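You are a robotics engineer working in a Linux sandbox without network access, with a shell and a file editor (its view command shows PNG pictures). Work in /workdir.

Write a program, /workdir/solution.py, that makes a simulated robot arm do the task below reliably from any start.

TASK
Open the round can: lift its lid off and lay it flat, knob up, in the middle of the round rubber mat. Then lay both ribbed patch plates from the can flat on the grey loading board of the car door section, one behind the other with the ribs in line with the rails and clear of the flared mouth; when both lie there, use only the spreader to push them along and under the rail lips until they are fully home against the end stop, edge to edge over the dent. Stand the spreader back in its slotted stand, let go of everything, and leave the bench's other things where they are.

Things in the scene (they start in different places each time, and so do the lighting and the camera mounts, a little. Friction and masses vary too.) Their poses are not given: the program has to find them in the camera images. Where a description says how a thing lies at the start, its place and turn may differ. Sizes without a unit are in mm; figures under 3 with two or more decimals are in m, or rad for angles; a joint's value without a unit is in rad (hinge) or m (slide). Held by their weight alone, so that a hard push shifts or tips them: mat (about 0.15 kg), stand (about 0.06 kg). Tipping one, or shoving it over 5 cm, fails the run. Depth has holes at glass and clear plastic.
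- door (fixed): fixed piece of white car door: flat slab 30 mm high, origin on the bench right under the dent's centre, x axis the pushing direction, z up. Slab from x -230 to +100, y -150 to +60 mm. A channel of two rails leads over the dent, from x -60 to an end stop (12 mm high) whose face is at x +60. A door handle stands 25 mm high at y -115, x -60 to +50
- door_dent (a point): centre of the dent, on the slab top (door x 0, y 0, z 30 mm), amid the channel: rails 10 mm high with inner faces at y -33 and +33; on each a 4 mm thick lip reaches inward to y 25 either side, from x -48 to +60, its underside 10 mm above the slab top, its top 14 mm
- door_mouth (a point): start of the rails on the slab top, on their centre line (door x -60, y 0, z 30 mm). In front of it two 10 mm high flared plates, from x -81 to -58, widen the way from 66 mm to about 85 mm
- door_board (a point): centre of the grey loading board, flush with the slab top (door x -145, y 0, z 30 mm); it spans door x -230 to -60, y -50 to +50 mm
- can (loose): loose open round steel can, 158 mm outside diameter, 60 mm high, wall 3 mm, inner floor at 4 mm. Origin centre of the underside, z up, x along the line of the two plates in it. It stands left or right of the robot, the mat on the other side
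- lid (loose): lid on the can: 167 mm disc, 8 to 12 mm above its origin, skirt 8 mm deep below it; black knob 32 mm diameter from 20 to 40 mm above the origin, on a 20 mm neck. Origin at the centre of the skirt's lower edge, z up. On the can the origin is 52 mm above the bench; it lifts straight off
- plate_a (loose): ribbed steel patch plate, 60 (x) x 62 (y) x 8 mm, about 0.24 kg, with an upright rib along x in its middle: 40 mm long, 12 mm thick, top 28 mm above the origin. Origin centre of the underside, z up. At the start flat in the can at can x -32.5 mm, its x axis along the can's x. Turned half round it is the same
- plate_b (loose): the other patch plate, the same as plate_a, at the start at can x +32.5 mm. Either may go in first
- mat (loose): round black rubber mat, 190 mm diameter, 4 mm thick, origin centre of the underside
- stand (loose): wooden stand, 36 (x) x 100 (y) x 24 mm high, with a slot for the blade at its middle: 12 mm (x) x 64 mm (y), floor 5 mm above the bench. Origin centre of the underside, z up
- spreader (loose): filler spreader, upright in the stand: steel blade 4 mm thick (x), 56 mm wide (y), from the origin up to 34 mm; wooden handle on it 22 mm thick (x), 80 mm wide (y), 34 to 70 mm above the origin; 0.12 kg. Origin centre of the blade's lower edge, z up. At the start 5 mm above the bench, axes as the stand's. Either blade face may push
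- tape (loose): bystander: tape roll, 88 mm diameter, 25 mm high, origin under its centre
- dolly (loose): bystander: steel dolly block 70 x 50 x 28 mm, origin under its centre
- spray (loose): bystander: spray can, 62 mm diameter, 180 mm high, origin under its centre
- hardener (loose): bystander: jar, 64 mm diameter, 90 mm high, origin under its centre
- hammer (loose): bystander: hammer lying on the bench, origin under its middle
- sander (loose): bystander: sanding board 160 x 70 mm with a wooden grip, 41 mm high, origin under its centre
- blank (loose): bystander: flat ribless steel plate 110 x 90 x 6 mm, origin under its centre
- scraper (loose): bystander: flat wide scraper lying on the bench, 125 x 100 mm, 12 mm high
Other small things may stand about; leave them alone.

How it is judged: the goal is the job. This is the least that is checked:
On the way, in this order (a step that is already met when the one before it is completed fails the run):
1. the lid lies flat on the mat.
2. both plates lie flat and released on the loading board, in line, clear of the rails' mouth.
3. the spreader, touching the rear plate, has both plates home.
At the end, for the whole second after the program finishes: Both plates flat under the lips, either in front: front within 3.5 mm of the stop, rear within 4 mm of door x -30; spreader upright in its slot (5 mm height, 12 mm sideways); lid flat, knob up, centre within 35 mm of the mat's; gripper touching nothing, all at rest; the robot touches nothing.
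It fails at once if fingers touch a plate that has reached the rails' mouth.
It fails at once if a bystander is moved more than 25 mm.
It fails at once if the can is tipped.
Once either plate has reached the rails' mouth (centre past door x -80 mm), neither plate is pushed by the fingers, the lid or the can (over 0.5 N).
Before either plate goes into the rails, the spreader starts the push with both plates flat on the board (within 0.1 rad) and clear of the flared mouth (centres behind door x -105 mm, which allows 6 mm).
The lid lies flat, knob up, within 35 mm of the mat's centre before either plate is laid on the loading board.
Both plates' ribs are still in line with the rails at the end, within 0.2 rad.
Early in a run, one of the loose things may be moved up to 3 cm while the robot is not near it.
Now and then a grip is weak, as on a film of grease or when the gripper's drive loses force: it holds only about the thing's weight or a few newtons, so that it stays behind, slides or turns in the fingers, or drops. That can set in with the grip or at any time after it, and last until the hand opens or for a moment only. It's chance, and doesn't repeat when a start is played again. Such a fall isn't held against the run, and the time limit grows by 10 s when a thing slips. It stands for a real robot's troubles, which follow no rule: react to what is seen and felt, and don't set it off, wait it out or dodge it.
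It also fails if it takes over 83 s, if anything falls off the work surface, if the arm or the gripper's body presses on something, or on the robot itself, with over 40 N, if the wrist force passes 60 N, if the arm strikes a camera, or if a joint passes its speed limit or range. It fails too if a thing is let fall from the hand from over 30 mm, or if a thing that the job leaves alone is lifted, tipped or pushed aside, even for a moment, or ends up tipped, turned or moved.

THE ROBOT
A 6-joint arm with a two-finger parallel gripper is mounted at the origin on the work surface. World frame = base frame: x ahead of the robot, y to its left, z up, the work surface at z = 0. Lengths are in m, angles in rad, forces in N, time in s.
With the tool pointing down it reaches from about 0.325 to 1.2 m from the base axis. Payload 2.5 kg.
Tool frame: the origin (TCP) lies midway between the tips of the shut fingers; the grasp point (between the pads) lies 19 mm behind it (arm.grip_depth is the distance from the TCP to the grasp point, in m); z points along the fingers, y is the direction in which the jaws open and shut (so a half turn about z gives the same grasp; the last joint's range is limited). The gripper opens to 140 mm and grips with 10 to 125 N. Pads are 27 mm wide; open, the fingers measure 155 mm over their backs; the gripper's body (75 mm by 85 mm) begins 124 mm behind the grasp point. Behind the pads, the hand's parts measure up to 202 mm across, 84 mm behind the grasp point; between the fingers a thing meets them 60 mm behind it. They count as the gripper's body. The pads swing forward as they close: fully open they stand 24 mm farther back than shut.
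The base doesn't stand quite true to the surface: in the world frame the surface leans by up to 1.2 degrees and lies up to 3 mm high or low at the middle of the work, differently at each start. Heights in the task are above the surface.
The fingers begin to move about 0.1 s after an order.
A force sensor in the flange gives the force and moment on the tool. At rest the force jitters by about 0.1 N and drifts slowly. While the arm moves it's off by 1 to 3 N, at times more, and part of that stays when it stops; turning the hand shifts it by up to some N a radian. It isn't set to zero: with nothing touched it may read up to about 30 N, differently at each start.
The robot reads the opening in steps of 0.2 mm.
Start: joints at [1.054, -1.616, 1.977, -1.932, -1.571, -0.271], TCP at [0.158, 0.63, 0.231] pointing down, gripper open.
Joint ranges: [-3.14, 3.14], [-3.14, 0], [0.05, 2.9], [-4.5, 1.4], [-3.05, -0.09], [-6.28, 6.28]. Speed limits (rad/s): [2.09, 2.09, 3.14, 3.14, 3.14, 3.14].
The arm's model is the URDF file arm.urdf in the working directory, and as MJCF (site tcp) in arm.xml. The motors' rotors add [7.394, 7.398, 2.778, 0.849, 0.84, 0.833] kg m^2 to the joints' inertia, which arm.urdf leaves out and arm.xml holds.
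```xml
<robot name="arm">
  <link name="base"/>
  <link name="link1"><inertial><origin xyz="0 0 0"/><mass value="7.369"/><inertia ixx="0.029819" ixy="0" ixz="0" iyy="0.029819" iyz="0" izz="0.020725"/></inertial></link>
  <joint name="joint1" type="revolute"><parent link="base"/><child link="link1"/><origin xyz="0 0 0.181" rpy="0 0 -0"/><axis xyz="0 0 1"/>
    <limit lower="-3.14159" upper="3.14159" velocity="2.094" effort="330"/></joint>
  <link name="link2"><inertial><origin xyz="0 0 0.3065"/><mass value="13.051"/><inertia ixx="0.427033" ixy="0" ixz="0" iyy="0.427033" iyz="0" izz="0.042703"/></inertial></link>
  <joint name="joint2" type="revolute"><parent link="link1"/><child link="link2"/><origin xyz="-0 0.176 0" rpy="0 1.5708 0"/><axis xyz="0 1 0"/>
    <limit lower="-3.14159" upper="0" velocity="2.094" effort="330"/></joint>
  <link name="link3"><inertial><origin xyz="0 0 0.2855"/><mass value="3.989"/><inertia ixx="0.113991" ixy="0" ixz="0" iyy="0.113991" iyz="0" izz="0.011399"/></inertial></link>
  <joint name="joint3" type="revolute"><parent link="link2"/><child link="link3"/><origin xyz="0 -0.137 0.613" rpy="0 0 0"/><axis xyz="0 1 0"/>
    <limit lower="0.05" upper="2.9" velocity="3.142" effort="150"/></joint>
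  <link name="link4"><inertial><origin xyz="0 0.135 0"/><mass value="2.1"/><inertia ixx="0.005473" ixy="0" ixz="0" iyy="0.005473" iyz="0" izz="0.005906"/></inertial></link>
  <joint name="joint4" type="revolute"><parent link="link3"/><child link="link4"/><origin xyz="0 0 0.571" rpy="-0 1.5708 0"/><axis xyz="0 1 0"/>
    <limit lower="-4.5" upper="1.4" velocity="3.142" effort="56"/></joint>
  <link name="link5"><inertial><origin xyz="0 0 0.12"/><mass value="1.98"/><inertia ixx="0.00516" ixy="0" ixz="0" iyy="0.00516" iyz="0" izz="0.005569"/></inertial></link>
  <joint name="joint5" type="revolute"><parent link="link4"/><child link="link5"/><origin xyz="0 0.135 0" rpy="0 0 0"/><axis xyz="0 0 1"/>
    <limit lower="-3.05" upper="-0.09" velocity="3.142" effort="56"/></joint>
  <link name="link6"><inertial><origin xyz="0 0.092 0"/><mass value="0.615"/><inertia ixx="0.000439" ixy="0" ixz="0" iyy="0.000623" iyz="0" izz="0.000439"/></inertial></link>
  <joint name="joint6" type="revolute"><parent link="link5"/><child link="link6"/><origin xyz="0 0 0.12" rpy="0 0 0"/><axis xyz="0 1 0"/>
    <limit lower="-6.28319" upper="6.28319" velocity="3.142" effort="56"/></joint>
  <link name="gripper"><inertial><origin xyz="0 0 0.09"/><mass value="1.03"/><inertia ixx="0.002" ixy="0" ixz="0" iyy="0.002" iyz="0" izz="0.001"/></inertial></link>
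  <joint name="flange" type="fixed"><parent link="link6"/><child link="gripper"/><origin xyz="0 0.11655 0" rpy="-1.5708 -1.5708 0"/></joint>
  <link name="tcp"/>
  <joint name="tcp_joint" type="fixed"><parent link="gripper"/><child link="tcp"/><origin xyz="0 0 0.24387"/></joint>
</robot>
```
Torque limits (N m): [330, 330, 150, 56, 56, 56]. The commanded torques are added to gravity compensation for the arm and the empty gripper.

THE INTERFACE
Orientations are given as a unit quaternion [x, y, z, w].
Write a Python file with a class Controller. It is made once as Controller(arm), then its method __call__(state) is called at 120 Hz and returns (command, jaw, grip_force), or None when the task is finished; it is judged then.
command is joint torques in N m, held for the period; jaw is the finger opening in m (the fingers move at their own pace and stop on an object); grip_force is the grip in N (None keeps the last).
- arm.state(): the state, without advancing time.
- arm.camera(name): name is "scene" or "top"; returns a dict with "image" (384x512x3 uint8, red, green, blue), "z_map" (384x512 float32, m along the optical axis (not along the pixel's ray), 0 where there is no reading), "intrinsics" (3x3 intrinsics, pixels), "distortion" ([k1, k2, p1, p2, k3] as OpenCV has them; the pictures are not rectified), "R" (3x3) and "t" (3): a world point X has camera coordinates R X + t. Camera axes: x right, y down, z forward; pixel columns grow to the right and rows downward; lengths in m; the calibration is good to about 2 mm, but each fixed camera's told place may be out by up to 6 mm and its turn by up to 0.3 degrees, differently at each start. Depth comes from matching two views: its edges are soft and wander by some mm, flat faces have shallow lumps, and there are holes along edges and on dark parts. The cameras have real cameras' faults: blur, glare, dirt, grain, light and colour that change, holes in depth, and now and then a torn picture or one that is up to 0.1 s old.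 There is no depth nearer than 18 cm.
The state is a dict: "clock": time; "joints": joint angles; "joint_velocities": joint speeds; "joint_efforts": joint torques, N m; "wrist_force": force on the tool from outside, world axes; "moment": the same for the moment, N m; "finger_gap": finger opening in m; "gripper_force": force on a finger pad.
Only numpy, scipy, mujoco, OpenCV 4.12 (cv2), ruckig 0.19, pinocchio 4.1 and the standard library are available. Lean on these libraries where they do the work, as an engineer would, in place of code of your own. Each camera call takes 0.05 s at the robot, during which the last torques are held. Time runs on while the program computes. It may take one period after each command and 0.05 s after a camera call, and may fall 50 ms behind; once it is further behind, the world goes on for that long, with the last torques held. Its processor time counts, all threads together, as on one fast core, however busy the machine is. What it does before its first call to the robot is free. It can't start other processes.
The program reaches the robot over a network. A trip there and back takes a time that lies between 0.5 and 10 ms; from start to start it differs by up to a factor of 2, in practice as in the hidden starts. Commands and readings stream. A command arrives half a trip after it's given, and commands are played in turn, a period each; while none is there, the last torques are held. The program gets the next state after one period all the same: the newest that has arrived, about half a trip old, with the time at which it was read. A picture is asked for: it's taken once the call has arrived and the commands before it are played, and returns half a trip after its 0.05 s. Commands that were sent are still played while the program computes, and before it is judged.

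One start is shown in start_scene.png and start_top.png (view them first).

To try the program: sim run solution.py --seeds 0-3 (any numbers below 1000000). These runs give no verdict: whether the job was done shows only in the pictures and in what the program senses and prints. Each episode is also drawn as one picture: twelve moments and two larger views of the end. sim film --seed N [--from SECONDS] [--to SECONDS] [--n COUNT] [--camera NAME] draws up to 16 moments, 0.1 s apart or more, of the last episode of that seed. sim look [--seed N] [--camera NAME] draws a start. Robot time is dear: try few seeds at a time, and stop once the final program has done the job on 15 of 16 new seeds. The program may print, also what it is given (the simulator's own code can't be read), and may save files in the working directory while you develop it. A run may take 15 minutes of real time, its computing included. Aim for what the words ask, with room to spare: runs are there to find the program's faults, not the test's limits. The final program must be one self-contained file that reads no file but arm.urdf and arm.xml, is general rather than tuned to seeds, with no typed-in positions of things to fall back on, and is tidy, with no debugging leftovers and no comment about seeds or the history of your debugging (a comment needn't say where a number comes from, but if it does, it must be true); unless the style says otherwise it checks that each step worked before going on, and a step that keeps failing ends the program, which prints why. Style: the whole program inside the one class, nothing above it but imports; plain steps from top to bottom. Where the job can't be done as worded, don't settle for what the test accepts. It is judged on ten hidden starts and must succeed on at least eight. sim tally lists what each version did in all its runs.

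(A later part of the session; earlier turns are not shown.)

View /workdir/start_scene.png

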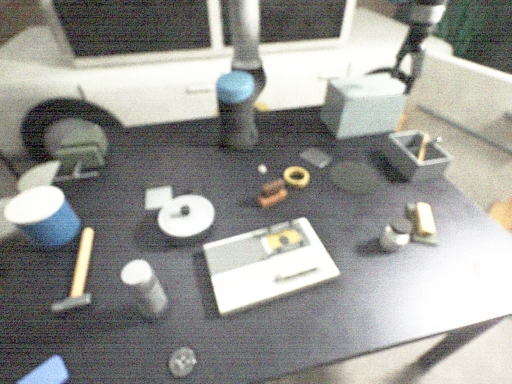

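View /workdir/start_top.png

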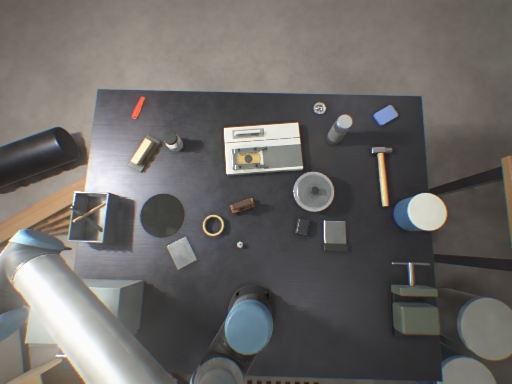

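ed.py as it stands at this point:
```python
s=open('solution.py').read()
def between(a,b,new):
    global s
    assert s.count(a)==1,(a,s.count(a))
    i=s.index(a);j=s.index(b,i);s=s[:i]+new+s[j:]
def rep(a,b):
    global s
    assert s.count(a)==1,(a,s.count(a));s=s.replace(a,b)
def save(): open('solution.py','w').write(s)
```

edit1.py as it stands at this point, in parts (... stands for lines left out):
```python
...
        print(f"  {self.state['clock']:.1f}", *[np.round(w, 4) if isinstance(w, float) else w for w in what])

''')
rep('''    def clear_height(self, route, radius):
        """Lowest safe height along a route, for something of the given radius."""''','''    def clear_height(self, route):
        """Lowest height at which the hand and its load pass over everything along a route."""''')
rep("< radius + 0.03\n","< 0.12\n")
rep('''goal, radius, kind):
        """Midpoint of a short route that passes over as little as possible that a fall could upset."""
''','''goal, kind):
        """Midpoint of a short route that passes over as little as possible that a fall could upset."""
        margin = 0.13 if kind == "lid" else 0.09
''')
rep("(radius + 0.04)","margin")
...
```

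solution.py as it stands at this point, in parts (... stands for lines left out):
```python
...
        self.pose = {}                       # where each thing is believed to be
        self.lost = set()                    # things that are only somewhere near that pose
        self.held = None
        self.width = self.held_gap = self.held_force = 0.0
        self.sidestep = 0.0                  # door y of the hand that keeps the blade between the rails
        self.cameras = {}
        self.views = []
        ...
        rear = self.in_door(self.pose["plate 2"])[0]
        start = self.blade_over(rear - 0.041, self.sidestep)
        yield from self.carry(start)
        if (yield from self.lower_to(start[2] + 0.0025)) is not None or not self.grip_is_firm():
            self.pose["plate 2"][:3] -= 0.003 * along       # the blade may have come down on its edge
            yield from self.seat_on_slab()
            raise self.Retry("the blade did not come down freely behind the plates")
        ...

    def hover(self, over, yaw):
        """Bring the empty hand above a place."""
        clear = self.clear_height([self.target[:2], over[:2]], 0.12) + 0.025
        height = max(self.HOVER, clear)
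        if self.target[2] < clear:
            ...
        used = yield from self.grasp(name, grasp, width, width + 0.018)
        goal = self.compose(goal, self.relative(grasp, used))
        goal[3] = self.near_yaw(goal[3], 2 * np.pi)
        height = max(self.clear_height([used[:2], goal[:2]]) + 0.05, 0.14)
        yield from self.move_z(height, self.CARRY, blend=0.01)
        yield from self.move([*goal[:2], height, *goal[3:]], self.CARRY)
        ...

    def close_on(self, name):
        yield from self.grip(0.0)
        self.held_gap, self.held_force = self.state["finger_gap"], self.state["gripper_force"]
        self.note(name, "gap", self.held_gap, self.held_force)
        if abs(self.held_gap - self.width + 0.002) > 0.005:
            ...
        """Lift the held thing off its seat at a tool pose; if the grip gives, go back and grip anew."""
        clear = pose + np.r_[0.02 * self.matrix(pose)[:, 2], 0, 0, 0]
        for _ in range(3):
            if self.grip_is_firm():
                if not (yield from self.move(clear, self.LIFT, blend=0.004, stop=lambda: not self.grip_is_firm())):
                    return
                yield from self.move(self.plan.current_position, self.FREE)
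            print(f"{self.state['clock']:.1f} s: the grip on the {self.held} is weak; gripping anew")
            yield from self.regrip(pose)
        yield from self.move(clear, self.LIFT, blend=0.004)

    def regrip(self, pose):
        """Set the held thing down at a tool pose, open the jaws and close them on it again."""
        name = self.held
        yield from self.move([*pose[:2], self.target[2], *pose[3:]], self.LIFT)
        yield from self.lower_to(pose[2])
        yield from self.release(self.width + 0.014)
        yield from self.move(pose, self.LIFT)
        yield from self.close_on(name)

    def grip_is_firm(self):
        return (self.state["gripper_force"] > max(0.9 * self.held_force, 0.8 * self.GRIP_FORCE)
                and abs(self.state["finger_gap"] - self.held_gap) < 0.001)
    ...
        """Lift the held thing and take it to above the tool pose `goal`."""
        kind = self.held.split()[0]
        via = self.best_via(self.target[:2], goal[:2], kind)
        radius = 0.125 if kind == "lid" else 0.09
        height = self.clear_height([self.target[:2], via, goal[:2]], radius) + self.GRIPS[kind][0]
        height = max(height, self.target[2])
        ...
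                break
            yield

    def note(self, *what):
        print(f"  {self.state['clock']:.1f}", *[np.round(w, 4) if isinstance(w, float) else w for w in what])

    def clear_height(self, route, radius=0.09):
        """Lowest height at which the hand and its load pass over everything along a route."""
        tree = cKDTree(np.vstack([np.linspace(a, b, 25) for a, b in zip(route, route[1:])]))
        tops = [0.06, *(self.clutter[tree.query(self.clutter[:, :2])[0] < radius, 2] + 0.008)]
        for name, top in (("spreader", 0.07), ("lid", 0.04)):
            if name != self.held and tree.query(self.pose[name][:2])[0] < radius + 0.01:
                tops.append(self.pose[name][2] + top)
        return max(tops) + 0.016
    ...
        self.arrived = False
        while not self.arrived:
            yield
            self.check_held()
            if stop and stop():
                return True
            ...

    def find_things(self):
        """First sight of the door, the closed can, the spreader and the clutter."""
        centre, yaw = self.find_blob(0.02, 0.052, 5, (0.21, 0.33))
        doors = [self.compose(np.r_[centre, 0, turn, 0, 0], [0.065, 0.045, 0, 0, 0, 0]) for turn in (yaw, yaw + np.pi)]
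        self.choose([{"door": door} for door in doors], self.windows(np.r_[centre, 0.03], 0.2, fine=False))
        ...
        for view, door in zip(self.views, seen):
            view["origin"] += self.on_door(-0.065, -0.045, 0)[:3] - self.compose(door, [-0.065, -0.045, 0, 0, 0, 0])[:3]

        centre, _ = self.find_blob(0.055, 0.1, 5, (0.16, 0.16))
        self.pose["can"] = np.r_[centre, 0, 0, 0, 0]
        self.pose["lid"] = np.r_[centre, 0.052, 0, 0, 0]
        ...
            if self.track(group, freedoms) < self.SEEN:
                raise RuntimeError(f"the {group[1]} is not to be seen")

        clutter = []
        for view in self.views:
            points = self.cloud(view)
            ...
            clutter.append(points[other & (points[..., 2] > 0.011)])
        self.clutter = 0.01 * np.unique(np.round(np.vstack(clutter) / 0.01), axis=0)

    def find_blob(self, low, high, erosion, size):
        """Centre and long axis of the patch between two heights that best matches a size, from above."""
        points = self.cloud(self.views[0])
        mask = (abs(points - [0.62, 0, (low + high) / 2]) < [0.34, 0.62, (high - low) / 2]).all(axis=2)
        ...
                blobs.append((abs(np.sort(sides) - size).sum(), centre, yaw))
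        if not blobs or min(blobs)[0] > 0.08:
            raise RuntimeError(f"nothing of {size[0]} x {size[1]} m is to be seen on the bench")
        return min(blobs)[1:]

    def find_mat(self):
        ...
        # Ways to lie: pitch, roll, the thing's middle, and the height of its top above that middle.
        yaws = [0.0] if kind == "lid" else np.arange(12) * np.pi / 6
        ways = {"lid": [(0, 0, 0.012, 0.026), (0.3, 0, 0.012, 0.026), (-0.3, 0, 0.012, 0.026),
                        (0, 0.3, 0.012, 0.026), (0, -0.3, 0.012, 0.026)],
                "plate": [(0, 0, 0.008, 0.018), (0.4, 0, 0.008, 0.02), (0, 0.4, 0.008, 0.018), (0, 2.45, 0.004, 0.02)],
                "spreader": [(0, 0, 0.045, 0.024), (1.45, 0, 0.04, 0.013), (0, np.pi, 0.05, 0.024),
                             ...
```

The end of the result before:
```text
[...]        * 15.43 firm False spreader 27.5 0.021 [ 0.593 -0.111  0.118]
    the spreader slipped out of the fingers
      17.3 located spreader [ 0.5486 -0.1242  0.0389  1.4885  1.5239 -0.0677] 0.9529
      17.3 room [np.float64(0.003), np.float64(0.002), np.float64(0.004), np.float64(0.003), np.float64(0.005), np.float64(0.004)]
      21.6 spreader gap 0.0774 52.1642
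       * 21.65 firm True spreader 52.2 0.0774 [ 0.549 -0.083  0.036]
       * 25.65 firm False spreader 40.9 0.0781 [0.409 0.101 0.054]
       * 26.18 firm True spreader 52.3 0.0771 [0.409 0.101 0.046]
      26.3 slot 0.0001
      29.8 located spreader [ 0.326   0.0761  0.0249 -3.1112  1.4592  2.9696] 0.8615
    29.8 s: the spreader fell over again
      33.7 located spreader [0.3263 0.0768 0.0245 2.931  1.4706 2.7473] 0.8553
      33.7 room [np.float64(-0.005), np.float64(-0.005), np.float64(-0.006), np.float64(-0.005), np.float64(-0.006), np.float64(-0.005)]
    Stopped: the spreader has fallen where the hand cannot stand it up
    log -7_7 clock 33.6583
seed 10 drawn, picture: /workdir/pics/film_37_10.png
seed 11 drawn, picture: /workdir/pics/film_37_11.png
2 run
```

```bash
cd /workdir; cat > edit6.py <<'E'
import re,ed
from ed import *
ed.s=re.sub(r'\n *self\.note\(.*','',ed.s)
between("    def note(self","    def clear_height","")
between("    def clear_height","        for name, top in",'''    def clear_height(self, route, radius):
        """Lowest height at which something of a given radius passes over everything along a route."""
        tree = cKDTree(np.vstack([np.linspace(a, b, 25) for a, b in zip(route, route[1:])]))
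        passing = tree.query(self.clutter[:, :2])[0]
        # A spare margin is kept, except from things that are just as near at the route's ends.
        at_ends = cKDTree([route[0], route[-1]]).query(self.clutter[:, :2])[0]
        near = passing < np.clip(at_ends - 0.005, radius, radius + 0.03)
        tops = [0.06, *(self.clutter[near, 2] + 0.008)]
''')
rep("[0] < radius + 0.01:","[0] < radius + 0.03:")
rep('radius = 0.125 if kind == "lid" else 0.09','radius = 0.095 if kind == "lid" else 0.07')
rep("over[:2]], 0.12) + 0.025","over[:2]], 0.1) + 0.025")
rep("self.clear_height([used[:2], goal[:2]])","self.clear_height([used[:2], goal[:2]], 0.1)")
rep("self.width = self.held_gap = self.held_force = 0.0\n","self.width = self.held_gap = 0.0     # the held thing's size across the jaws, and the gap read on it\n        self.grip_gave = False               # the grip has been felt to weaken since the jaws closed\n")
rep('''self.held_gap, self.held_force = self.state["finger_gap"], self.state["gripper_force"]''','''self.held_gap, self.grip_gave = self.state["finger_gap"], False''')
between("    def grip_is_firm","    def put(",'''    def watch_grip(self):
        """A weakening grip shows as less force on the pads, a lost thing as closing jaws."""
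        if self.held is None:
            return
        change = self.state["finger_gap"] - self.held_gap
        self.grip_gave |= self.state["gripper_force"] < 0.88 * self.GRIP_FORCE or abs(change) > 0.001
        if change < -0.005:
            name, self.held = self.held, None
            self.target = np.array(self.plan.current_position)
            self.pose[name] = np.r_[self.target[:2], 0.02, 0, 0, 0]
            self.lost.add(name)
            raise self.Retry(f"the {name} slipped out of the fingers")

''')
rep("self.check_held()","self.watch_grip()")
rep('''            if self.grip_is_firm():
                if not (yield from self.move(clear, self.LIFT, blend=0.004, stop=lambda: not self.grip_is_firm())):
                    return
                yield from self.move(self.plan.current_position, self.FREE)
            print(f"{self.state['clock']:.1f} s: the grip on the {self.held} is weak; gripping anew")
''','''            if not (yield from self.move(clear, self.LIFT, blend=0.004, stop=lambda: self.grip_gave)):
                return
            yield from self.move(self.plan.current_position)
''')
rep('''        name = self.held
        yield from self.move([*pose[:2], self.target[2]''','''        name = self.held
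        print(f"{self.state['clock']:.1f} s: the grip on the {name} has given; gripping anew")
        yield from self.move([*pose[:2], self.target[2]''')
rep('''        if (yield from self.lower_to(start[2] + 0.0025)) is not None or not self.grip_is_firm():
''','''        touch = yield from self.lower_to(start[2] + 0.0025)
        if self.grip_gave and self.in_door(start)[0] > -0.227:
            yield from self.regrip(start)
            yield from self.move_by([0, 0, 0.0025], self.LIFT)
        elif self.grip_gave or touch is not None:
''')
rep('''(0, -0.3, 0.012, 0.026)],''','''(0, -0.3, 0.012, 0.026), (0, np.pi, 0.006, 0.0)],''')
between("        centre, _ = self.find_blob(0.055","        clutter = []",'''        for centre, _ in self.find_blobs(0.055, 0.1, 5, (0.16, 0.16)):
            self.pose["can"] = np.r_[centre, 0, 0, 0, 0]
            self.pose["lid"] = np.r_[centre, 0.052, 0, 0, 0]
            if self.track(("can", "lid"), (0, 1)) > self.SEEN:
                break
        else:
            raise RuntimeError("the closed can is not to be seen")

        for centre, yaw in self.find_blobs(0.055, 0.085, 1, (0.02, 0.08)):
            self.pose["stand"] = np.r_[centre, 0, yaw + np.pi / 2, 0, 0]
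            self.pose["spreader"] = self.pose["stand"] + [0, 0, 0.005, 0, 0, 0]
            seen = self.track(("stand", "spreader"), (0, 1, 3))
            if min(seen, self.support("stand", self.windows(self.pose["stand"][:3], 0.085))) > 0.65:
                break
        else:
            raise RuntimeError("the spreader in its stand is not to be seen")

''')
rep("self.find_blob(0.02, 0.052, 5, (0.21, 0.33))","self.find_blobs(0.02, 0.052, 5, (0.21, 0.33))[0]")
rep('''    def find_blob(self, low, high, erosion, size):
        """Centre and long axis of the patch between two heights that best matches a size, from above."""''','''    def find_blobs(self, low, high, erosion, size):
        """Centre and long axis of the patches between two heights that best match a size, seen from above."""''')
rep("        return min(blobs)[1:]","        return [blob[1:] for blob in sorted(blobs)[:4]]")
save()
E
python edit6.py; cat solution.py
```

```text
import cv2
import mujoco
import numpy as np
import ruckig
from scipy.spatial import cKDTree
from scipy.spatial.transform import Rotation


class Controller:
    """Opens the can, loads both patch plates and pushes them home with the spreader.

    Every step is a generator that yields once per control period. A pose is
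    [x, y, z, yaw, pitch, roll] in the bench frame (z = 0 on the bench, z up).
    With zero angles the tool points down and its jaws move along y.
    """

    class Retry(Exception):
        """A step went wrong in a way that another attempt may mend."""

    DT = 1 / 120
    TRIES = 5
    HOVER = 0.15                # fingertip height from which the cameras see under the hand
    GRIP_FORCE = 50.0
    PAD_HALF_WIDTH = 0.0135
    SLAB = 0.030                # height of the door's top
    FRONT_SLOT = -0.118         # door x of the front plate on the board
    PITCH = 0.066               # from the front plate to the rear one on the board
    BLADE_HOME = -0.062         # door x of the blade's middle with both plates home
    SEEN = 0.7                  # least support for a thing to count as seen
    DAMPING = np.array([6.0, 6.0, 3.0, 0.7, 0.7, 0.7])
    JOINT_SPEED = 0.55 * np.array([2.09, 2.09, 3.14, 3.14, 3.14, 3.14])
    BIAS_LIMIT = np.array([15.0, 15.0, 10.0, 5.0, 5.0, 5.0])
    # Top speed and acceleration of the tool.
    FREE, CARRY, NEAR, LIFT = (0.55, 1.8), (0.3, 1.0), (0.28, 1.4), (0.06, 0.5)
    # Per thing: fingertip height above its origin, its top, width gripped, opening to approach with.
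    GRIPS = {"lid": (0.017, 0.040, 0.032, 0.066), "plate": (0.012, 0.028, 0.012, 0.038),
             "spreader": (0.042, 0.070, 0.022, 0.064)}
    # Shapes in mm: boxes (x0, x1, y0, y1, z0, z1) and cylinders (diameter, z0, z1).
    SHAPES = {
        "door": [(-230, 100, -150, 60, 0, 30), (-60, 60, 25, 47, 30, 44), (-60, 60, -47, -25, 30, 44),
                 (60, 72, -45, 45, 30, 42), (-55, 45, -122, -108, 30, 55)],
        "can": [(158, 0, 4)],
        "lid": [(167, 0, 12), (20, 12, 20), (32, 20, 40)],
        "plate": [(-30, 30, -31, 31, 0, 8), (-20, 20, -6, 6, 8, 28)],
        "mat": [(190, 0, 4)],
        "stand": [(-18, 18, -50, 50, 0, 24)],
        "spreader": [(-2, 2, -28, 28, 0, 34), (-11, 11, -40, 40, 34, 70)],
    }
    FREE_SLAB = (-0.15, -0.10)  # door x and y of a bare spot on its top
    THINGS = ("door", "can", "lid", "plate 1", "plate 2", "mat", "stand", "spreader")
    PLATES = ("plate 1", "plate 2")

    def __init__(self, arm):
        self.arm = arm
        self.model = mujoco.MjModel.from_xml_path("arm.xml")
        self.data = mujoco.MjData(self.model)
        self.scene = self.build_scene()
        self.scene_data = mujoco.MjData(self.scene)
        self.pose = {}                       # where each thing is believed to be
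        self.lost = set()                    # things that are only somewhere near that pose
        self.held = None
        self.width = self.held_gap = 0.0     # the held thing's size across the jaws, and the gap read on it
        self.grip_gave = False               # the grip has been felt to weaken since the jaws closed
        self.sidestep = 0.0                  # door y of the hand that keeps the blade between the rails
        self.cameras = {}
        self.views = []
        self.tilt = np.eye(3)                # bench point = tilt @ base point + shift
        self.shift = np.zeros(3)
        self.planner = ruckig.Ruckig(6, self.DT)
        self.plan = ruckig.InputParameter(6)
        self.plan_out = ruckig.OutputParameter(6)
        self.arrived = True
        self.resting = True                  # floating without torque, so that long pauses are safe
        self.q, self.qd, self.bias = np.zeros((3, 6))
        self.force = np.zeros(3)
        self.reaction = np.zeros(3)          # force that ended the last feeling move
        self.jaw = 0.14
        self.steps = self.job()

    def __call__(self, state):
        self.state = state
        self.force += 0.5 * (self.tilt @ state["wrist_force"] - self.force)
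        try:
            next(self.steps)
        except StopIteration:
            print("Job done.")
            return None
        except RuntimeError as reason:
            print(f"Stopped: {reason}")
            return None
        return np.zeros(6) if self.resting else self.servo(), self.jaw, self.GRIP_FORCE

    # ------------------------------------------------------------------ the job

    def job(self):
        yield from self.survey()
        yield from self.touch_off()
        yield from self.attempt("lay the lid on the mat", self.move_lid)
        self.find_plates()
        self.track(("stand", "spreader"), (0, 1, 3), wide=True)
        yield from self.attempt("lay the plates on the board", self.load_plates)
        yield from self.attempt("push the plates home", self.push_plates)
        yield from self.attempt("stand the spreader in its slot", self.return_spreader)
        self.check_plates_home()

    def attempt(self, aim, step):
        for _ in range(self.TRIES):
            try:
                return (yield from step())
            except self.Retry as reason:
                print(f"{self.state['clock']:.1f} s: {reason}")
        raise RuntimeError(f"could not {aim} in {self.TRIES} attempts")

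    def survey(self):
        """Level the bench frame by gravity, then find everything in both cameras."""
        efforts = []
        for _ in range(12):
            yield
            efforts.append(self.state["joint_efforts"])
        self.level_by_gravity(np.mean(efforts, axis=0))
        heights = []
        for name in ("top", "scene"):
            frames = [self.arm.camera(name) for _ in range(4)]
            heights.append(self.level_camera(name, frames))
            self.views.append(self.make_view(name, frames))
        self.shift[2] = -np.mean(heights)
        self.find_things()
        self.find_mat()
        self.target = self.tool_pose(self.state["joints"])

    def touch_off(self):
        """Feel the empty channel's floor, lips and end stop to tie the cameras to the arm."""
        self.jaw = 0.0
        along_x, along_y = self.door_axis(0), self.door_axis(1)
        across = self.near_yaw(self.pose["door"][3] + np.pi / 2)
        yield from self.move_z(0.27, blend=0.03)
        yield from self.move([*self.on_door(0.025, 0, 0)[:2], 0.22, across, 0, 0], blend=0.15)
        yield from self.move_z(self.SLAB + 0.03, blend=0.01)
        yield from self.move_z(self.SLAB + 0.012, self.NEAR)
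        floor = yield from self.feel([0, 0, -1], 0.024, speed=0.02)
        if floor is None:
            raise RuntimeError("the channel's floor is not where the cameras saw it")
        yield from self.move_z(floor[2] + 0.004)
        middle, lips = self.target.copy(), []
        for side in (1, -1):
            lip = yield from self.feel(side * along_y, 0.026, speed=0.025)
            if lip is None:
                raise RuntimeError("the rail lips are not where the cameras saw them")
            lips.append(self.in_door(lip)[1])
            yield from self.move(middle)
        if abs(lips[0] - lips[1] + 2 * self.PAD_HALF_WIDTH - 0.050) > 0.004:
            raise RuntimeError("the gap felt between the rail lips has the wrong width")
        off_y = np.mean(lips)
        yield from self.move_z(floor[2] + 0.022, blend=0.004)
        yield from self.move([*self.on_door(0.033, off_y, floor[2] + 0.022)[:3], across - np.pi / 2, 0, 0])
        yield from self.move_z(floor[2] + 0.003)
        stop = yield from self.feel(along_x, 0.028, speed=0.025)
        if stop is None:
            raise RuntimeError("the end stop is not where the cameras saw it")
        off_x = self.in_door(stop)[0] + self.PAD_HALF_WIDTH - 0.060
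        yield from self.move_by(-0.005 * along_x)
        error = off_x * along_x + off_y * along_y + [0, 0, floor[2] - self.SLAB]
        self.shift -= error
        self.restart_plan(self.target - [*error, 0, 0, 0])

    def move_lid(self):
        if "lid" not in self.lost:
            yield from self.hover(self.pose["lid"], self.target[3])
            yield from self.look()
            self.confirm(("can", "lid") if self.pose["lid"][2] > 0.04 else ("lid",), (0, 1))
        if "lid" in self.lost:
            yield from self.search("lid")
        self.find_mat()
        self.pose["lid"] = self.compose(self.pose["lid"], [0, 0, 0, self.target[3] - self.pose["lid"][3], 0, 0])
        yield from self.pick("lid")
        yield from self.put("lid", np.r_[self.pose["mat"][:2], 0.004, self.target[3], 0, 0])
        off = self.pose["lid"] - self.pose["mat"]
        if np.hypot(off[0], off[1]) > 0.02 or off[2] > 0.01 or self.lean("lid") > 0.1:
            raise self.Retry("the lid is not flat in the middle of the mat")

    def load_plates(self):
        for _ in self.PLATES:
            name = self.next_plate()
            if name is None:
                break
            if name not in self.lost:
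                yield from self.hover(self.pose[name], self.pose[name][3])
                yield from self.look()
                self.confirm_plate(name)
            if name in self.lost:
                yield from self.search(name)
            x, y = self.in_door(self.pose[name])[:2]
            if -0.085 < x < 0.06 and abs(y) < 0.04:
                raise RuntimeError(f"{name} lies at the rails, where the fingers may not touch it")
            if self.lean(name) > 0.8:
                yield from self.turn_over(name, 0, 0.004, 0.060)
                raise self.Retry(f"{name} lay on its back and had to be turned over")
            yield from self.pick(name)
            slot = self.FRONT_SLOT
            if name == "plate 2":
                front = self.in_door(self.pose["plate 1"])[0] if self.loaded("plate 1") else slot
                slot = min(slot, front + 0.002) - self.PITCH
            yield from self.put(name, self.on_door(slot, 0, self.SLAB))
            if name == "plate 2" and self.track(("plate 1",), (0, 1, 3)) < self.SEEN:
                self.lost.add("plate 1")
            if not self.loaded(name):
                raise self.Retry(f"{name} does not lie in its place on the board")
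        if self.next_plate():
            raise self.Retry("the plates do not both lie in line on the board")

    def next_plate(self):
        """The plate to fetch next: a lost one, else the upper one, else the first; None when both are loaded."""
        waiting = [name for name in self.PLATES if not self.loaded(name)]
        return max(waiting, key=lambda name: (name in self.lost, round(self.pose[name][2] / 0.01)), default=None)

    def loaded(self, name):
        x, y, z, yaw = self.in_door(self.pose[name])[:4]
        rear, front = (-0.127, -0.111) if name == "plate 1" else (-0.198, -0.171)
        return (name not in self.lost and rear < x < front and abs(y) < 0.006 and abs(z - self.SLAB) < 0.004
                and abs(np.sin(yaw)) < 0.2 and self.lean(name) < 0.1)

    def push_plates(self):
        along, across = self.door_axis(0), self.door_axis(1)
        if self.held is None:
            yield from self.take_spreader()
        rear = self.in_door(self.pose["plate 2"])[0]
        start = self.blade_over(rear - 0.041, self.sidestep)
        yield from self.carry(start)
        touch = yield from self.lower_to(start[2] + 0.0025)
        if self.grip_gave and self.in_door(start)[0] > -0.227:
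            yield from self.regrip(start)
            yield from self.move_by([0, 0, 0.0025], self.LIFT)
        elif self.grip_gave or touch is not None:
            self.pose["plate 2"][:3] -= 0.003 * along       # the blade may have come down on its edge
            yield from self.seat_on_slab()
            raise self.Retry("the blade did not come down freely behind the plates")

        yield from self.wait(0.08)
        zero = self.force.copy()
        try:
            travel = self.BLADE_HOME - 0.005 - self.in_door(start)[0]
            hit = yield from self.feel(along, travel, speed=0.06, limit=10, zero=zero)
            if hit is None:
                hit = yield from self.feel(along, 0.012, limit=7, zero=zero)
        finally:
            self.follow_blade()
        sideways = self.reaction @ across
        home = hit is not None and abs(self.in_door(hit)[0] - self.BLADE_HOME) < 0.0025
        yield from self.move_by(-0.024 * along, self.NEAR)
        if self.in_door(self.target)[0] > -0.22:
            yield from self.lift_off(self.blade_over(*self.in_door(self.target)[:2]))
        if home:
            return
        if hit is not None and abs(sideways) > 2:
            self.sidestep += 0.004 * np.sign(sideways)
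        elif hit is not None:
            yield from self.seat_on_slab()
        raise self.Retry("the plates were not felt to reach the end stop")

    def blade_over(self, x, y):
        """Tool pose that stands the blade on the door at (x, y), facing along the rails."""
        pose = self.on_door(x, y, self.SLAB + self.GRIPS["spreader"][0])
        pose[3] = self.near_yaw(pose[3] + np.pi / 2)
        return pose

    def seat_on_slab(self):
        """Stand the spreader on the free part of the door and grip it anew."""
        pose = self.blade_over(*self.FREE_SLAB)
        yield from self.carry(pose)
        yield from self.regrip(pose)
        yield from self.lift_off(pose)

    def follow_blade(self):
        """Move the believed plates along with the blade."""
        x = self.in_door(np.array(self.plan.current_position))[0] + 0.032
        for name, ahead, home in (("plate 2", 0.0, -0.030), ("plate 1", 0.060, 0.030)):
            x_now = min(max(self.in_door(self.pose[name])[0], x + ahead), home)
            self.pose[name] = self.on_door(x_now, 0, self.SLAB)

    def return_spreader(self):
        if self.held is None:
            yield from self.take_spreader()
        goal = self.compose(self.pose["stand"], [0, 0, 0.005 + self.GRIPS["spreader"][0], np.pi / 2, 0, 0])
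        goal[3] = self.near_yaw(goal[3])
        yield from self.carry(goal)
        yield from self.insert(goal)
        yield from self.release(0.05)
        self.pose["spreader"] = self.compose(self.pose["stand"], [0, 0, 0.005, 0, 0, 0])
        yield from self.move_z(self.HOVER)
        yield from self.look()
        if self.track(("spreader",), (0, 1, 2)) < self.SEEN:
            self.lost.add("spreader")
            raise self.Retry("the spreader is not to be seen upright in its stand")
        off = self.relative(self.pose["stand"], self.pose["spreader"])
        if (abs(off[:3] - [0, 0, 0.005]) > [0.008, 0.009, 0.005]).any():
            self.lost.add("spreader")
            raise self.Retry("the spreader does not stand straight in its slot")

    def check_plates_home(self):
        seen = self.track(self.PLATES, (0, 1))
        if seen < 0.5 or abs(self.in_door(self.pose["plate 1"])[0] - 0.030) > 0.008:
            raise RuntimeError("the plates were felt to be home, but the cameras do not show them there")

    # ------------------------------------------------------------------ the spreader
< truncated lines 305-890 >
...ppend(points[other & (points[..., 2] > 0.011)])
        self.clutter = 0.01 * np.unique(np.round(np.vstack(clutter) / 0.01), axis=0)

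    def find_blobs(self, low, high, erosion, size):
        """Centre and long axis of the patches between two heights that best match a size, seen from above."""
        points = self.cloud(self.views[0])
        mask = (abs(points - [0.62, 0, (low + high) / 2]) < [0.34, 0.62, (high - low) / 2]).all(axis=2)
        mask = cv2.morphologyEx(mask.astype(np.uint8), cv2.MORPH_CLOSE, np.ones((3, 3)))
        count, labels = cv2.connectedComponents(cv2.morphologyEx(mask, cv2.MORPH_OPEN, np.ones((erosion, erosion))))
        labels[~np.isfinite(points[..., 2])] = 0
        blobs = []
        for label in range(1, count):
            patch = points[labels == label]
            if len(patch) > 10:
                centre, sides, angle = cv2.minAreaRect(patch[:, :2].astype(np.float32))
                yaw = np.radians(angle) + (np.pi / 2 if sides[0] < sides[1] else 0)
                blobs.append((abs(np.sort(sides) - size).sum(), centre, yaw))
        if not blobs or min(blobs)[0] > 0.08:
            raise RuntimeError(f"nothing of {size[0]} x {size[1]} m is to be seen on the bench")
        return [blob[1:] for blob in sorted(blobs)[:4]]

    def find_mat(self):
        """The mat is a circular edge in the pictures, round a slightly raised, otherwise empty patch."""
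        cell = 0.004
        x, y = np.meshgrid(np.arange(0.2, 1.0, cell), np.arange(-0.72, 0.72, cell))
        grid = np.dstack([x, y, np.full_like(x, 0.004)])
        u, v = np.meshgrid(*[np.arange(-30, 31) * cell] * 2)
        radius, angle = np.hypot(u, v), np.arctan2(v, u)
        ring = np.exp(-((radius - 0.095) / 0.004) ** 2)
        ring /= ring.sum()
        disc = (radius < 0.085) / (radius < 0.085).sum()
        rim = (radius > 0.1) & (radius < 0.12)
        score = np.zeros_like(x)
        for view in self.views:
            pixels = self.project(view, grid).astype(np.float32)
            image = cv2.remap(view["image"], pixels, None, cv2.INTER_LINEAR)
            image = cv2.GaussianBlur(np.log(image + 20), (0, 0), 1.3)
            height = cv2.remap(view["height"], pixels, None, cv2.INTER_NEAREST)
            flat = (abs(height) < 0.01).astype(float)
            for channel in (image.mean(axis=2), image[..., 0] - image[..., 2]):
                gy, gx = np.gradient(channel.astype(float))
                power = gx ** 2 + gy ** 2
                weight = flat / (power + 3 * np.median(power[flat > 0]) + 1e-9)
                score += cv2.filter2D((gx ** 2 - gy ** 2) * weight, -1, ring * np.cos(2 * angle))
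                score += cv2.filter2D(2 * gx * gy * weight, -1, ring * np.sin(2 * angle))
            height = np.where(flat > 0, height, 0)
            step = cv2.filter2D(height, -1, disc - rim / rim.sum())
            score += 0.3 * np.minimum(step / 0.004, 1)
        least = 1.2
        if "mat" in self.pose:
            distance = np.hypot(x - self.pose["mat"][0], y - self.pose["mat"][1])
            least = max(least, score.flat[distance.argmin()] + 0.4)
            score[distance > 0.045] = 0
        score[y * self.pose["can"][1] > 0] = 0
        best = score.argmax()
        if score.flat[best] > least:
            self.pose["mat"] = np.r_[x.flat[best], y.flat[best], 0, 0, 0, 0]
        if "mat" not in self.pose:
            raise RuntimeError("the mat is not to be seen")

    def find_plates(self):
        """Find the line of the two plates in the open can."""
        can = self.pose["can"].copy()
        self.track(("can",), (0, 1), wide=True)
        if np.linalg.norm(self.pose["can"][:2] - can[:2]) > 0.003:
            can = self.pose["can"]
        options = []
        for yaw in np.arange(0, np.pi, np.pi / 18):
            turned = np.r_[can[:3], yaw, 0, 0]
            options.append({name: self.compose(turned, [x, 0, 0.004, 0, 0, 0])
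                            for name, x in zip(self.PLATES, (-0.0325, 0.0325))} | {"can": turned})
        windows = self.windows(can[:3] + [0, 0, 0.02], 0.075)
        self.choose(options, windows)
        self.fit(("can", *self.PLATES), (3,), windows)
        self.lost |= {name for name in self.PLATES if self.support(name, windows) < self.SEEN}

    def confirm_plate(self, name):
        """Check a plate from close by, together with the can and the other plate if they are in it."""
        inside = [other for other in self.PLATES
                  if np.linalg.norm(self.pose[other][:3] - self.pose["can"][:3]) < 0.05]
        group = ("can", *[other for other in inside if other != name], name) if name in inside else (name,)
        self.confirm(group, (0, 1))
        if len(group) > 1:
            self.confirm((name,), (0, 1), wide=False, moved=0.008)

    def confirm(self, names, freedoms, wide=True, moved=0.004):
        """Check a group from close by. The arm hides much, so the earlier poses stand unless it has moved."""
        before = {name: self.pose[name].copy() for name in names}
        if self.track(names, freedoms, wide) < self.SEEN:
            self.lost.add(names[-1])
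            self.pose |= before
        elif np.linalg.norm(self.pose[names[0]][:2] - before[names[0]][:2]) < moved:
            self.pose |= before

    def track(self, names, freedoms, wide=False):
        """Refit a group of things to the latest views. Returns how well the last one is borne out."""
        radius = {"lid": 0.11, "can": 0.11, "stand": 0.085, "spreader": 0.085}.get(names[0], 0.06)
        centre = np.mean([self.pose[name][:3] for name in names], axis=0) + [0, 0, 0.02]
        before = self.pose[names[0]].copy()
        if wide:
            steps = np.arange(-3, 4) * 0.011
            options = [{name: self.pose[name] + [x, y, 0, 0, 0, 0] for name in names} for x in steps for y in steps]
            self.choose(options, self.windows(centre, radius + 0.02, fine=False))
            centre += (self.pose[names[0]] - before)[:3]
        windows = self.windows(centre, radius)
        self.fit(names, freedoms, windows)
        return self.support(names[-1], windows)

    def search(self, name):
        """Stand aside and find a thing that may have fallen, in whatever way it has come to lie."""
        self.lost.add(name)
        near = self.pose[name][:3].copy()
        bearing = np.arctan2(near[1], near[0])
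        bearing += 0.7 if bearing < 0.1 else -0.75
        yield from self.hover([0.52 * np.cos(bearing), 0.52 * np.sin(bearing)], self.target[3])
        yield from self.look()
        self.locate(name, near)
        if name == "spreader":
            self.confirm(("stand",), (0, 1, 3), wide=False)
        self.lost.discard(name)

    def locate(self, name, near):
        """Fit a thing to the largest lump near a point that nothing else explains."""
        kind = name.split()[0]
        others = {other: pose for other, pose in self.pose.items() if other != name}
        points = []
        for window in self.windows(np.r_[near[:2], 0.03], 0.22, fine=False):
            lump = window["usable"] & (self.render(others, window) - window["depth"] > 0.006)
            lump = cv2.morphologyEx(lump.astype(np.uint8), cv2.MORPH_OPEN, np.ones((3, 3))) > 0
            points.append(window["origin"] + window["rays"][lump] * window["depth"][lump, None])
        points = np.vstack(points)
        if len(points) < 30:
            raise self.Retry(f"the {name} is not to be seen")
        radius = 0.09 if kind == "lid" else 0.05
        tree = cKDTree(points[:, :2])
        seeds = points[::len(points) // 200 + 1, :2]
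        size = tree.query_ball_point(seeds, radius, return_length=True)
        centre = seeds[np.argmax(size / (1 + (np.linalg.norm(seeds - near[:2], axis=1) / 0.2) ** 2))]
        for _ in range(3):
            lump = points[tree.query_ball_point(centre, radius)]
            centre = lump[:, :2].mean(axis=0)
        top = np.percentile(lump[:, 2], 98)

        # Ways to lie: pitch, roll, the thing's middle, and the height of its top above that middle.
        yaws = [0.0] if kind == "lid" else np.arange(12) * np.pi / 6
        ways = {"lid": [(0, 0, 0.012, 0.026), (0.3, 0, 0.012, 0.026), (-0.3, 0, 0.012, 0.026),
                        (0, 0.3, 0.012, 0.026), (0, -0.3, 0.012, 0.026), (0, np.pi, 0.006, 0.0)],
                "plate": [(0, 0, 0.008, 0.018), (0.4, 0, 0.008, 0.02), (0, 0.4, 0.008, 0.018), (0, 2.45, 0.004, 0.02)],
                "spreader": [(0, 0, 0.045, 0.024), (1.45, 0, 0.04, 0.013), (0, np.pi, 0.05, 0.024),
                             (0, 1.5, 0.045, 0.038)]}[kind]
        coarse = self.windows(np.r_[centre, top - 0.015], radius + 0.02, fine=False)
        fine = self.windows(np.r_[centre, top - 0.015], radius + 0.02, fine=kind != "lid")
        results = []
        for pitch, roll, middle, rise in ways:
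            self.choose([{name: self.compose(np.r_[centre, top - rise, yaw, pitch, roll], [0, 0, -middle, 0, 0, 0])}
                         for yaw in yaws], coarse)
            self.fit((name,), range(6), coarse)
            if self.pose[name][2] > -0.008:
                results.append({name: self.pose[name]})
        self.choose(results or [{}], fine)
        self.fit((name,), range(6), fine)
        if self.lean(name) < (0.06 if kind == "lid" else 0.15):
            self.pose[name][4:] = 0
            self.fit((name,), range(4), fine)
        if not results or self.support(name, fine) < self.SEEN:
            self.pose[name] = np.r_[centre, 0.02, 0, 0, 0]
            raise self.Retry(f"cannot make out how the {name} lies")

    # ------------------------------------------------------------------ fitting shapes to depth

    def build_scene(self):
        spec = mujoco.MjSpec()
        spec.worldbody.add_geom(type=mujoco.mjtGeom.mjGEOM_PLANE, size=[0, 0, 1])
        for name in self.THINGS:
            body = spec.worldbody.add_body(name=name, mocap=True)
            for shape in self.SHAPES[name.split()[0]]:
                shape = np.array(shape) / 1000
                if len(shape) == 6:
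                    body.add_geom(type=mujoco.mjtGeom.mjGEOM_BOX, pos=(shape[::2] + shape[1::2]) / 2,
                                  size=(shape[1::2] - shape[::2]) / 2)
                else:
                    body.add_geom(type=mujoco.mjtGeom.mjGEOM_CYLINDER, pos=[0, 0, shape[1:].mean()],
                                  size=[shape[0] / 2, (shape[2] - shape[1]) / 2, 0])
            if name == "can":
                for angle in np.arange(20) * np.pi / 10:
                    body.add_geom(type=mujoco.mjtGeom.mjGEOM_BOX, size=[0.0015, 0.0123, 0.03],
                                  pos=[0.077 * np.cos(angle), 0.077 * np.sin(angle), 0.03],
                                  quat=[np.cos(angle / 2), 0, 0, np.sin(angle / 2)])
        return spec.compile()

    def windows(self, centre, radius, views=None, fine=True):
        """Cut the part round a point out of each view; `fine` casts four rays a pixel."""
        windows = []
        for view in views or self.views:
            u, v = self.project(view, centre).astype(int)
            half = int(view["lens"][0][0, 0] * radius / np.linalg.norm(centre - view["origin"]) * 1.1)
            part = np.s_[max(v - half, 0):v + half, max(u - half, 0):u + half]
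            if view["usable"][part].sum() > 20:
                scale = 2 if fine else 1
                windows.append({"origin": view["origin"], "depth": view["depth"][part], "usable": view["usable"][part],
                                "clutter": view["clutter"][part],
                                "rays": cv2.resize(view["rays"][part], None, fx=scale, fy=scale)})
        if not windows:
            raise RuntimeError("neither camera sees the place it has to check")
        return windows

    def render(self, poses, window):
        """The soft-edged depth picture that things at these poses would give."""
        for index, name in enumerate(self.THINGS):
            pose = poses.get(name, np.array([0, 0, -1.0, 0, 0, 0]))
            self.scene_data.mocap_pos[index] = pose[:3]
            mujoco.mju_euler2Quat(self.scene_data.mocap_quat[index], pose[3:], "zyx")
        mujoco.mj_kinematics(self.scene, self.scene_data)
        rays = window["rays"]
        count = rays.size // 3
        depth = np.zeros(count)
        mujoco.mj_multiRay(self.scene, self.scene_data, window["origin"], rays.ravel(), None, True, -1,
                           np.zeros(count, np.int32), depth, None, count, 10)
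        depth = cv2.resize(depth.reshape(rays.shape[:2]), window["depth"].shape[::-1], interpolation=cv2.INTER_AREA)
        return np.minimum(cv2.GaussianBlur(depth, (0, 0), 1.1), window["clutter"])

    def misfit(self, poses, windows):
        """Measured less predicted depth, for every usable pixel."""
        poses = self.pose | poses
        return np.concatenate([(w["depth"] - self.render(poses, w))[w["usable"]] for w in windows])

    def cost(self, poses, windows):
        return np.log1p((self.misfit(poses, windows) / 0.008) ** 2).sum()

    def choose(self, options, windows):
        self.pose |= min(options, key=lambda poses: self.cost(poses, windows))

    def fit(self, names, freedoms, windows):
        """Shift and turn a group of things as one, to match the depth (robust Gauss-Newton)."""
        local = {name: self.relative(self.pose[names[0]], self.pose[name]) for name in names}
        turn = 0.015 if names[0] == "door" else 0.05
        probes = np.diag([0.002, 0.002, 0.002, turn, turn, turn])[list(freedoms)]

        def moved(frame, step):
            spin = Rotation.from_rotvec(step[:2:-1]) * Rotation.from_euler("ZYX", frame[3:])
            return np.r_[frame[:3] + step[:3], spin.as_euler("ZYX")]

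        def placed(frame):
            return {name: self.compose(frame, pose) for name, pose in local.items()}

        frame = self.pose[names[0]]
        for iteration in range(12):
            error = self.misfit(placed(frame), windows)
            sign = (-1) ** iteration
            slopes = sign * np.array([error - self.misfit(placed(moved(frame, sign * probe)), windows)
                                      for probe in probes])
            weighted = slopes / (1 + (error / 0.012) ** 2)
            step = np.linalg.solve(weighted @ slopes.T + 3e-5 * np.eye(len(probes)), weighted @ error)
            frame = moved(frame, np.clip(step, -4, 4) @ probes)
            if abs(step).max() < 0.12:
                break
        self.pose |= placed(frame)

    def support(self, name, windows):
        """About 1 if the depth shows the thing where it is believed to be, about 0 if it is not there."""
        present = self.misfit({}, windows)
        absent = self.misfit({name: np.array([0, 0, -1.0, 0, 0, 0])}, windows)
        outline = abs(present - absent) > 0.005
        if outline.sum() < 20:
            return 0.0
        return np.mean(abs(present[outline]) < np.minimum(abs(absent[outline]), 0.02))
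```

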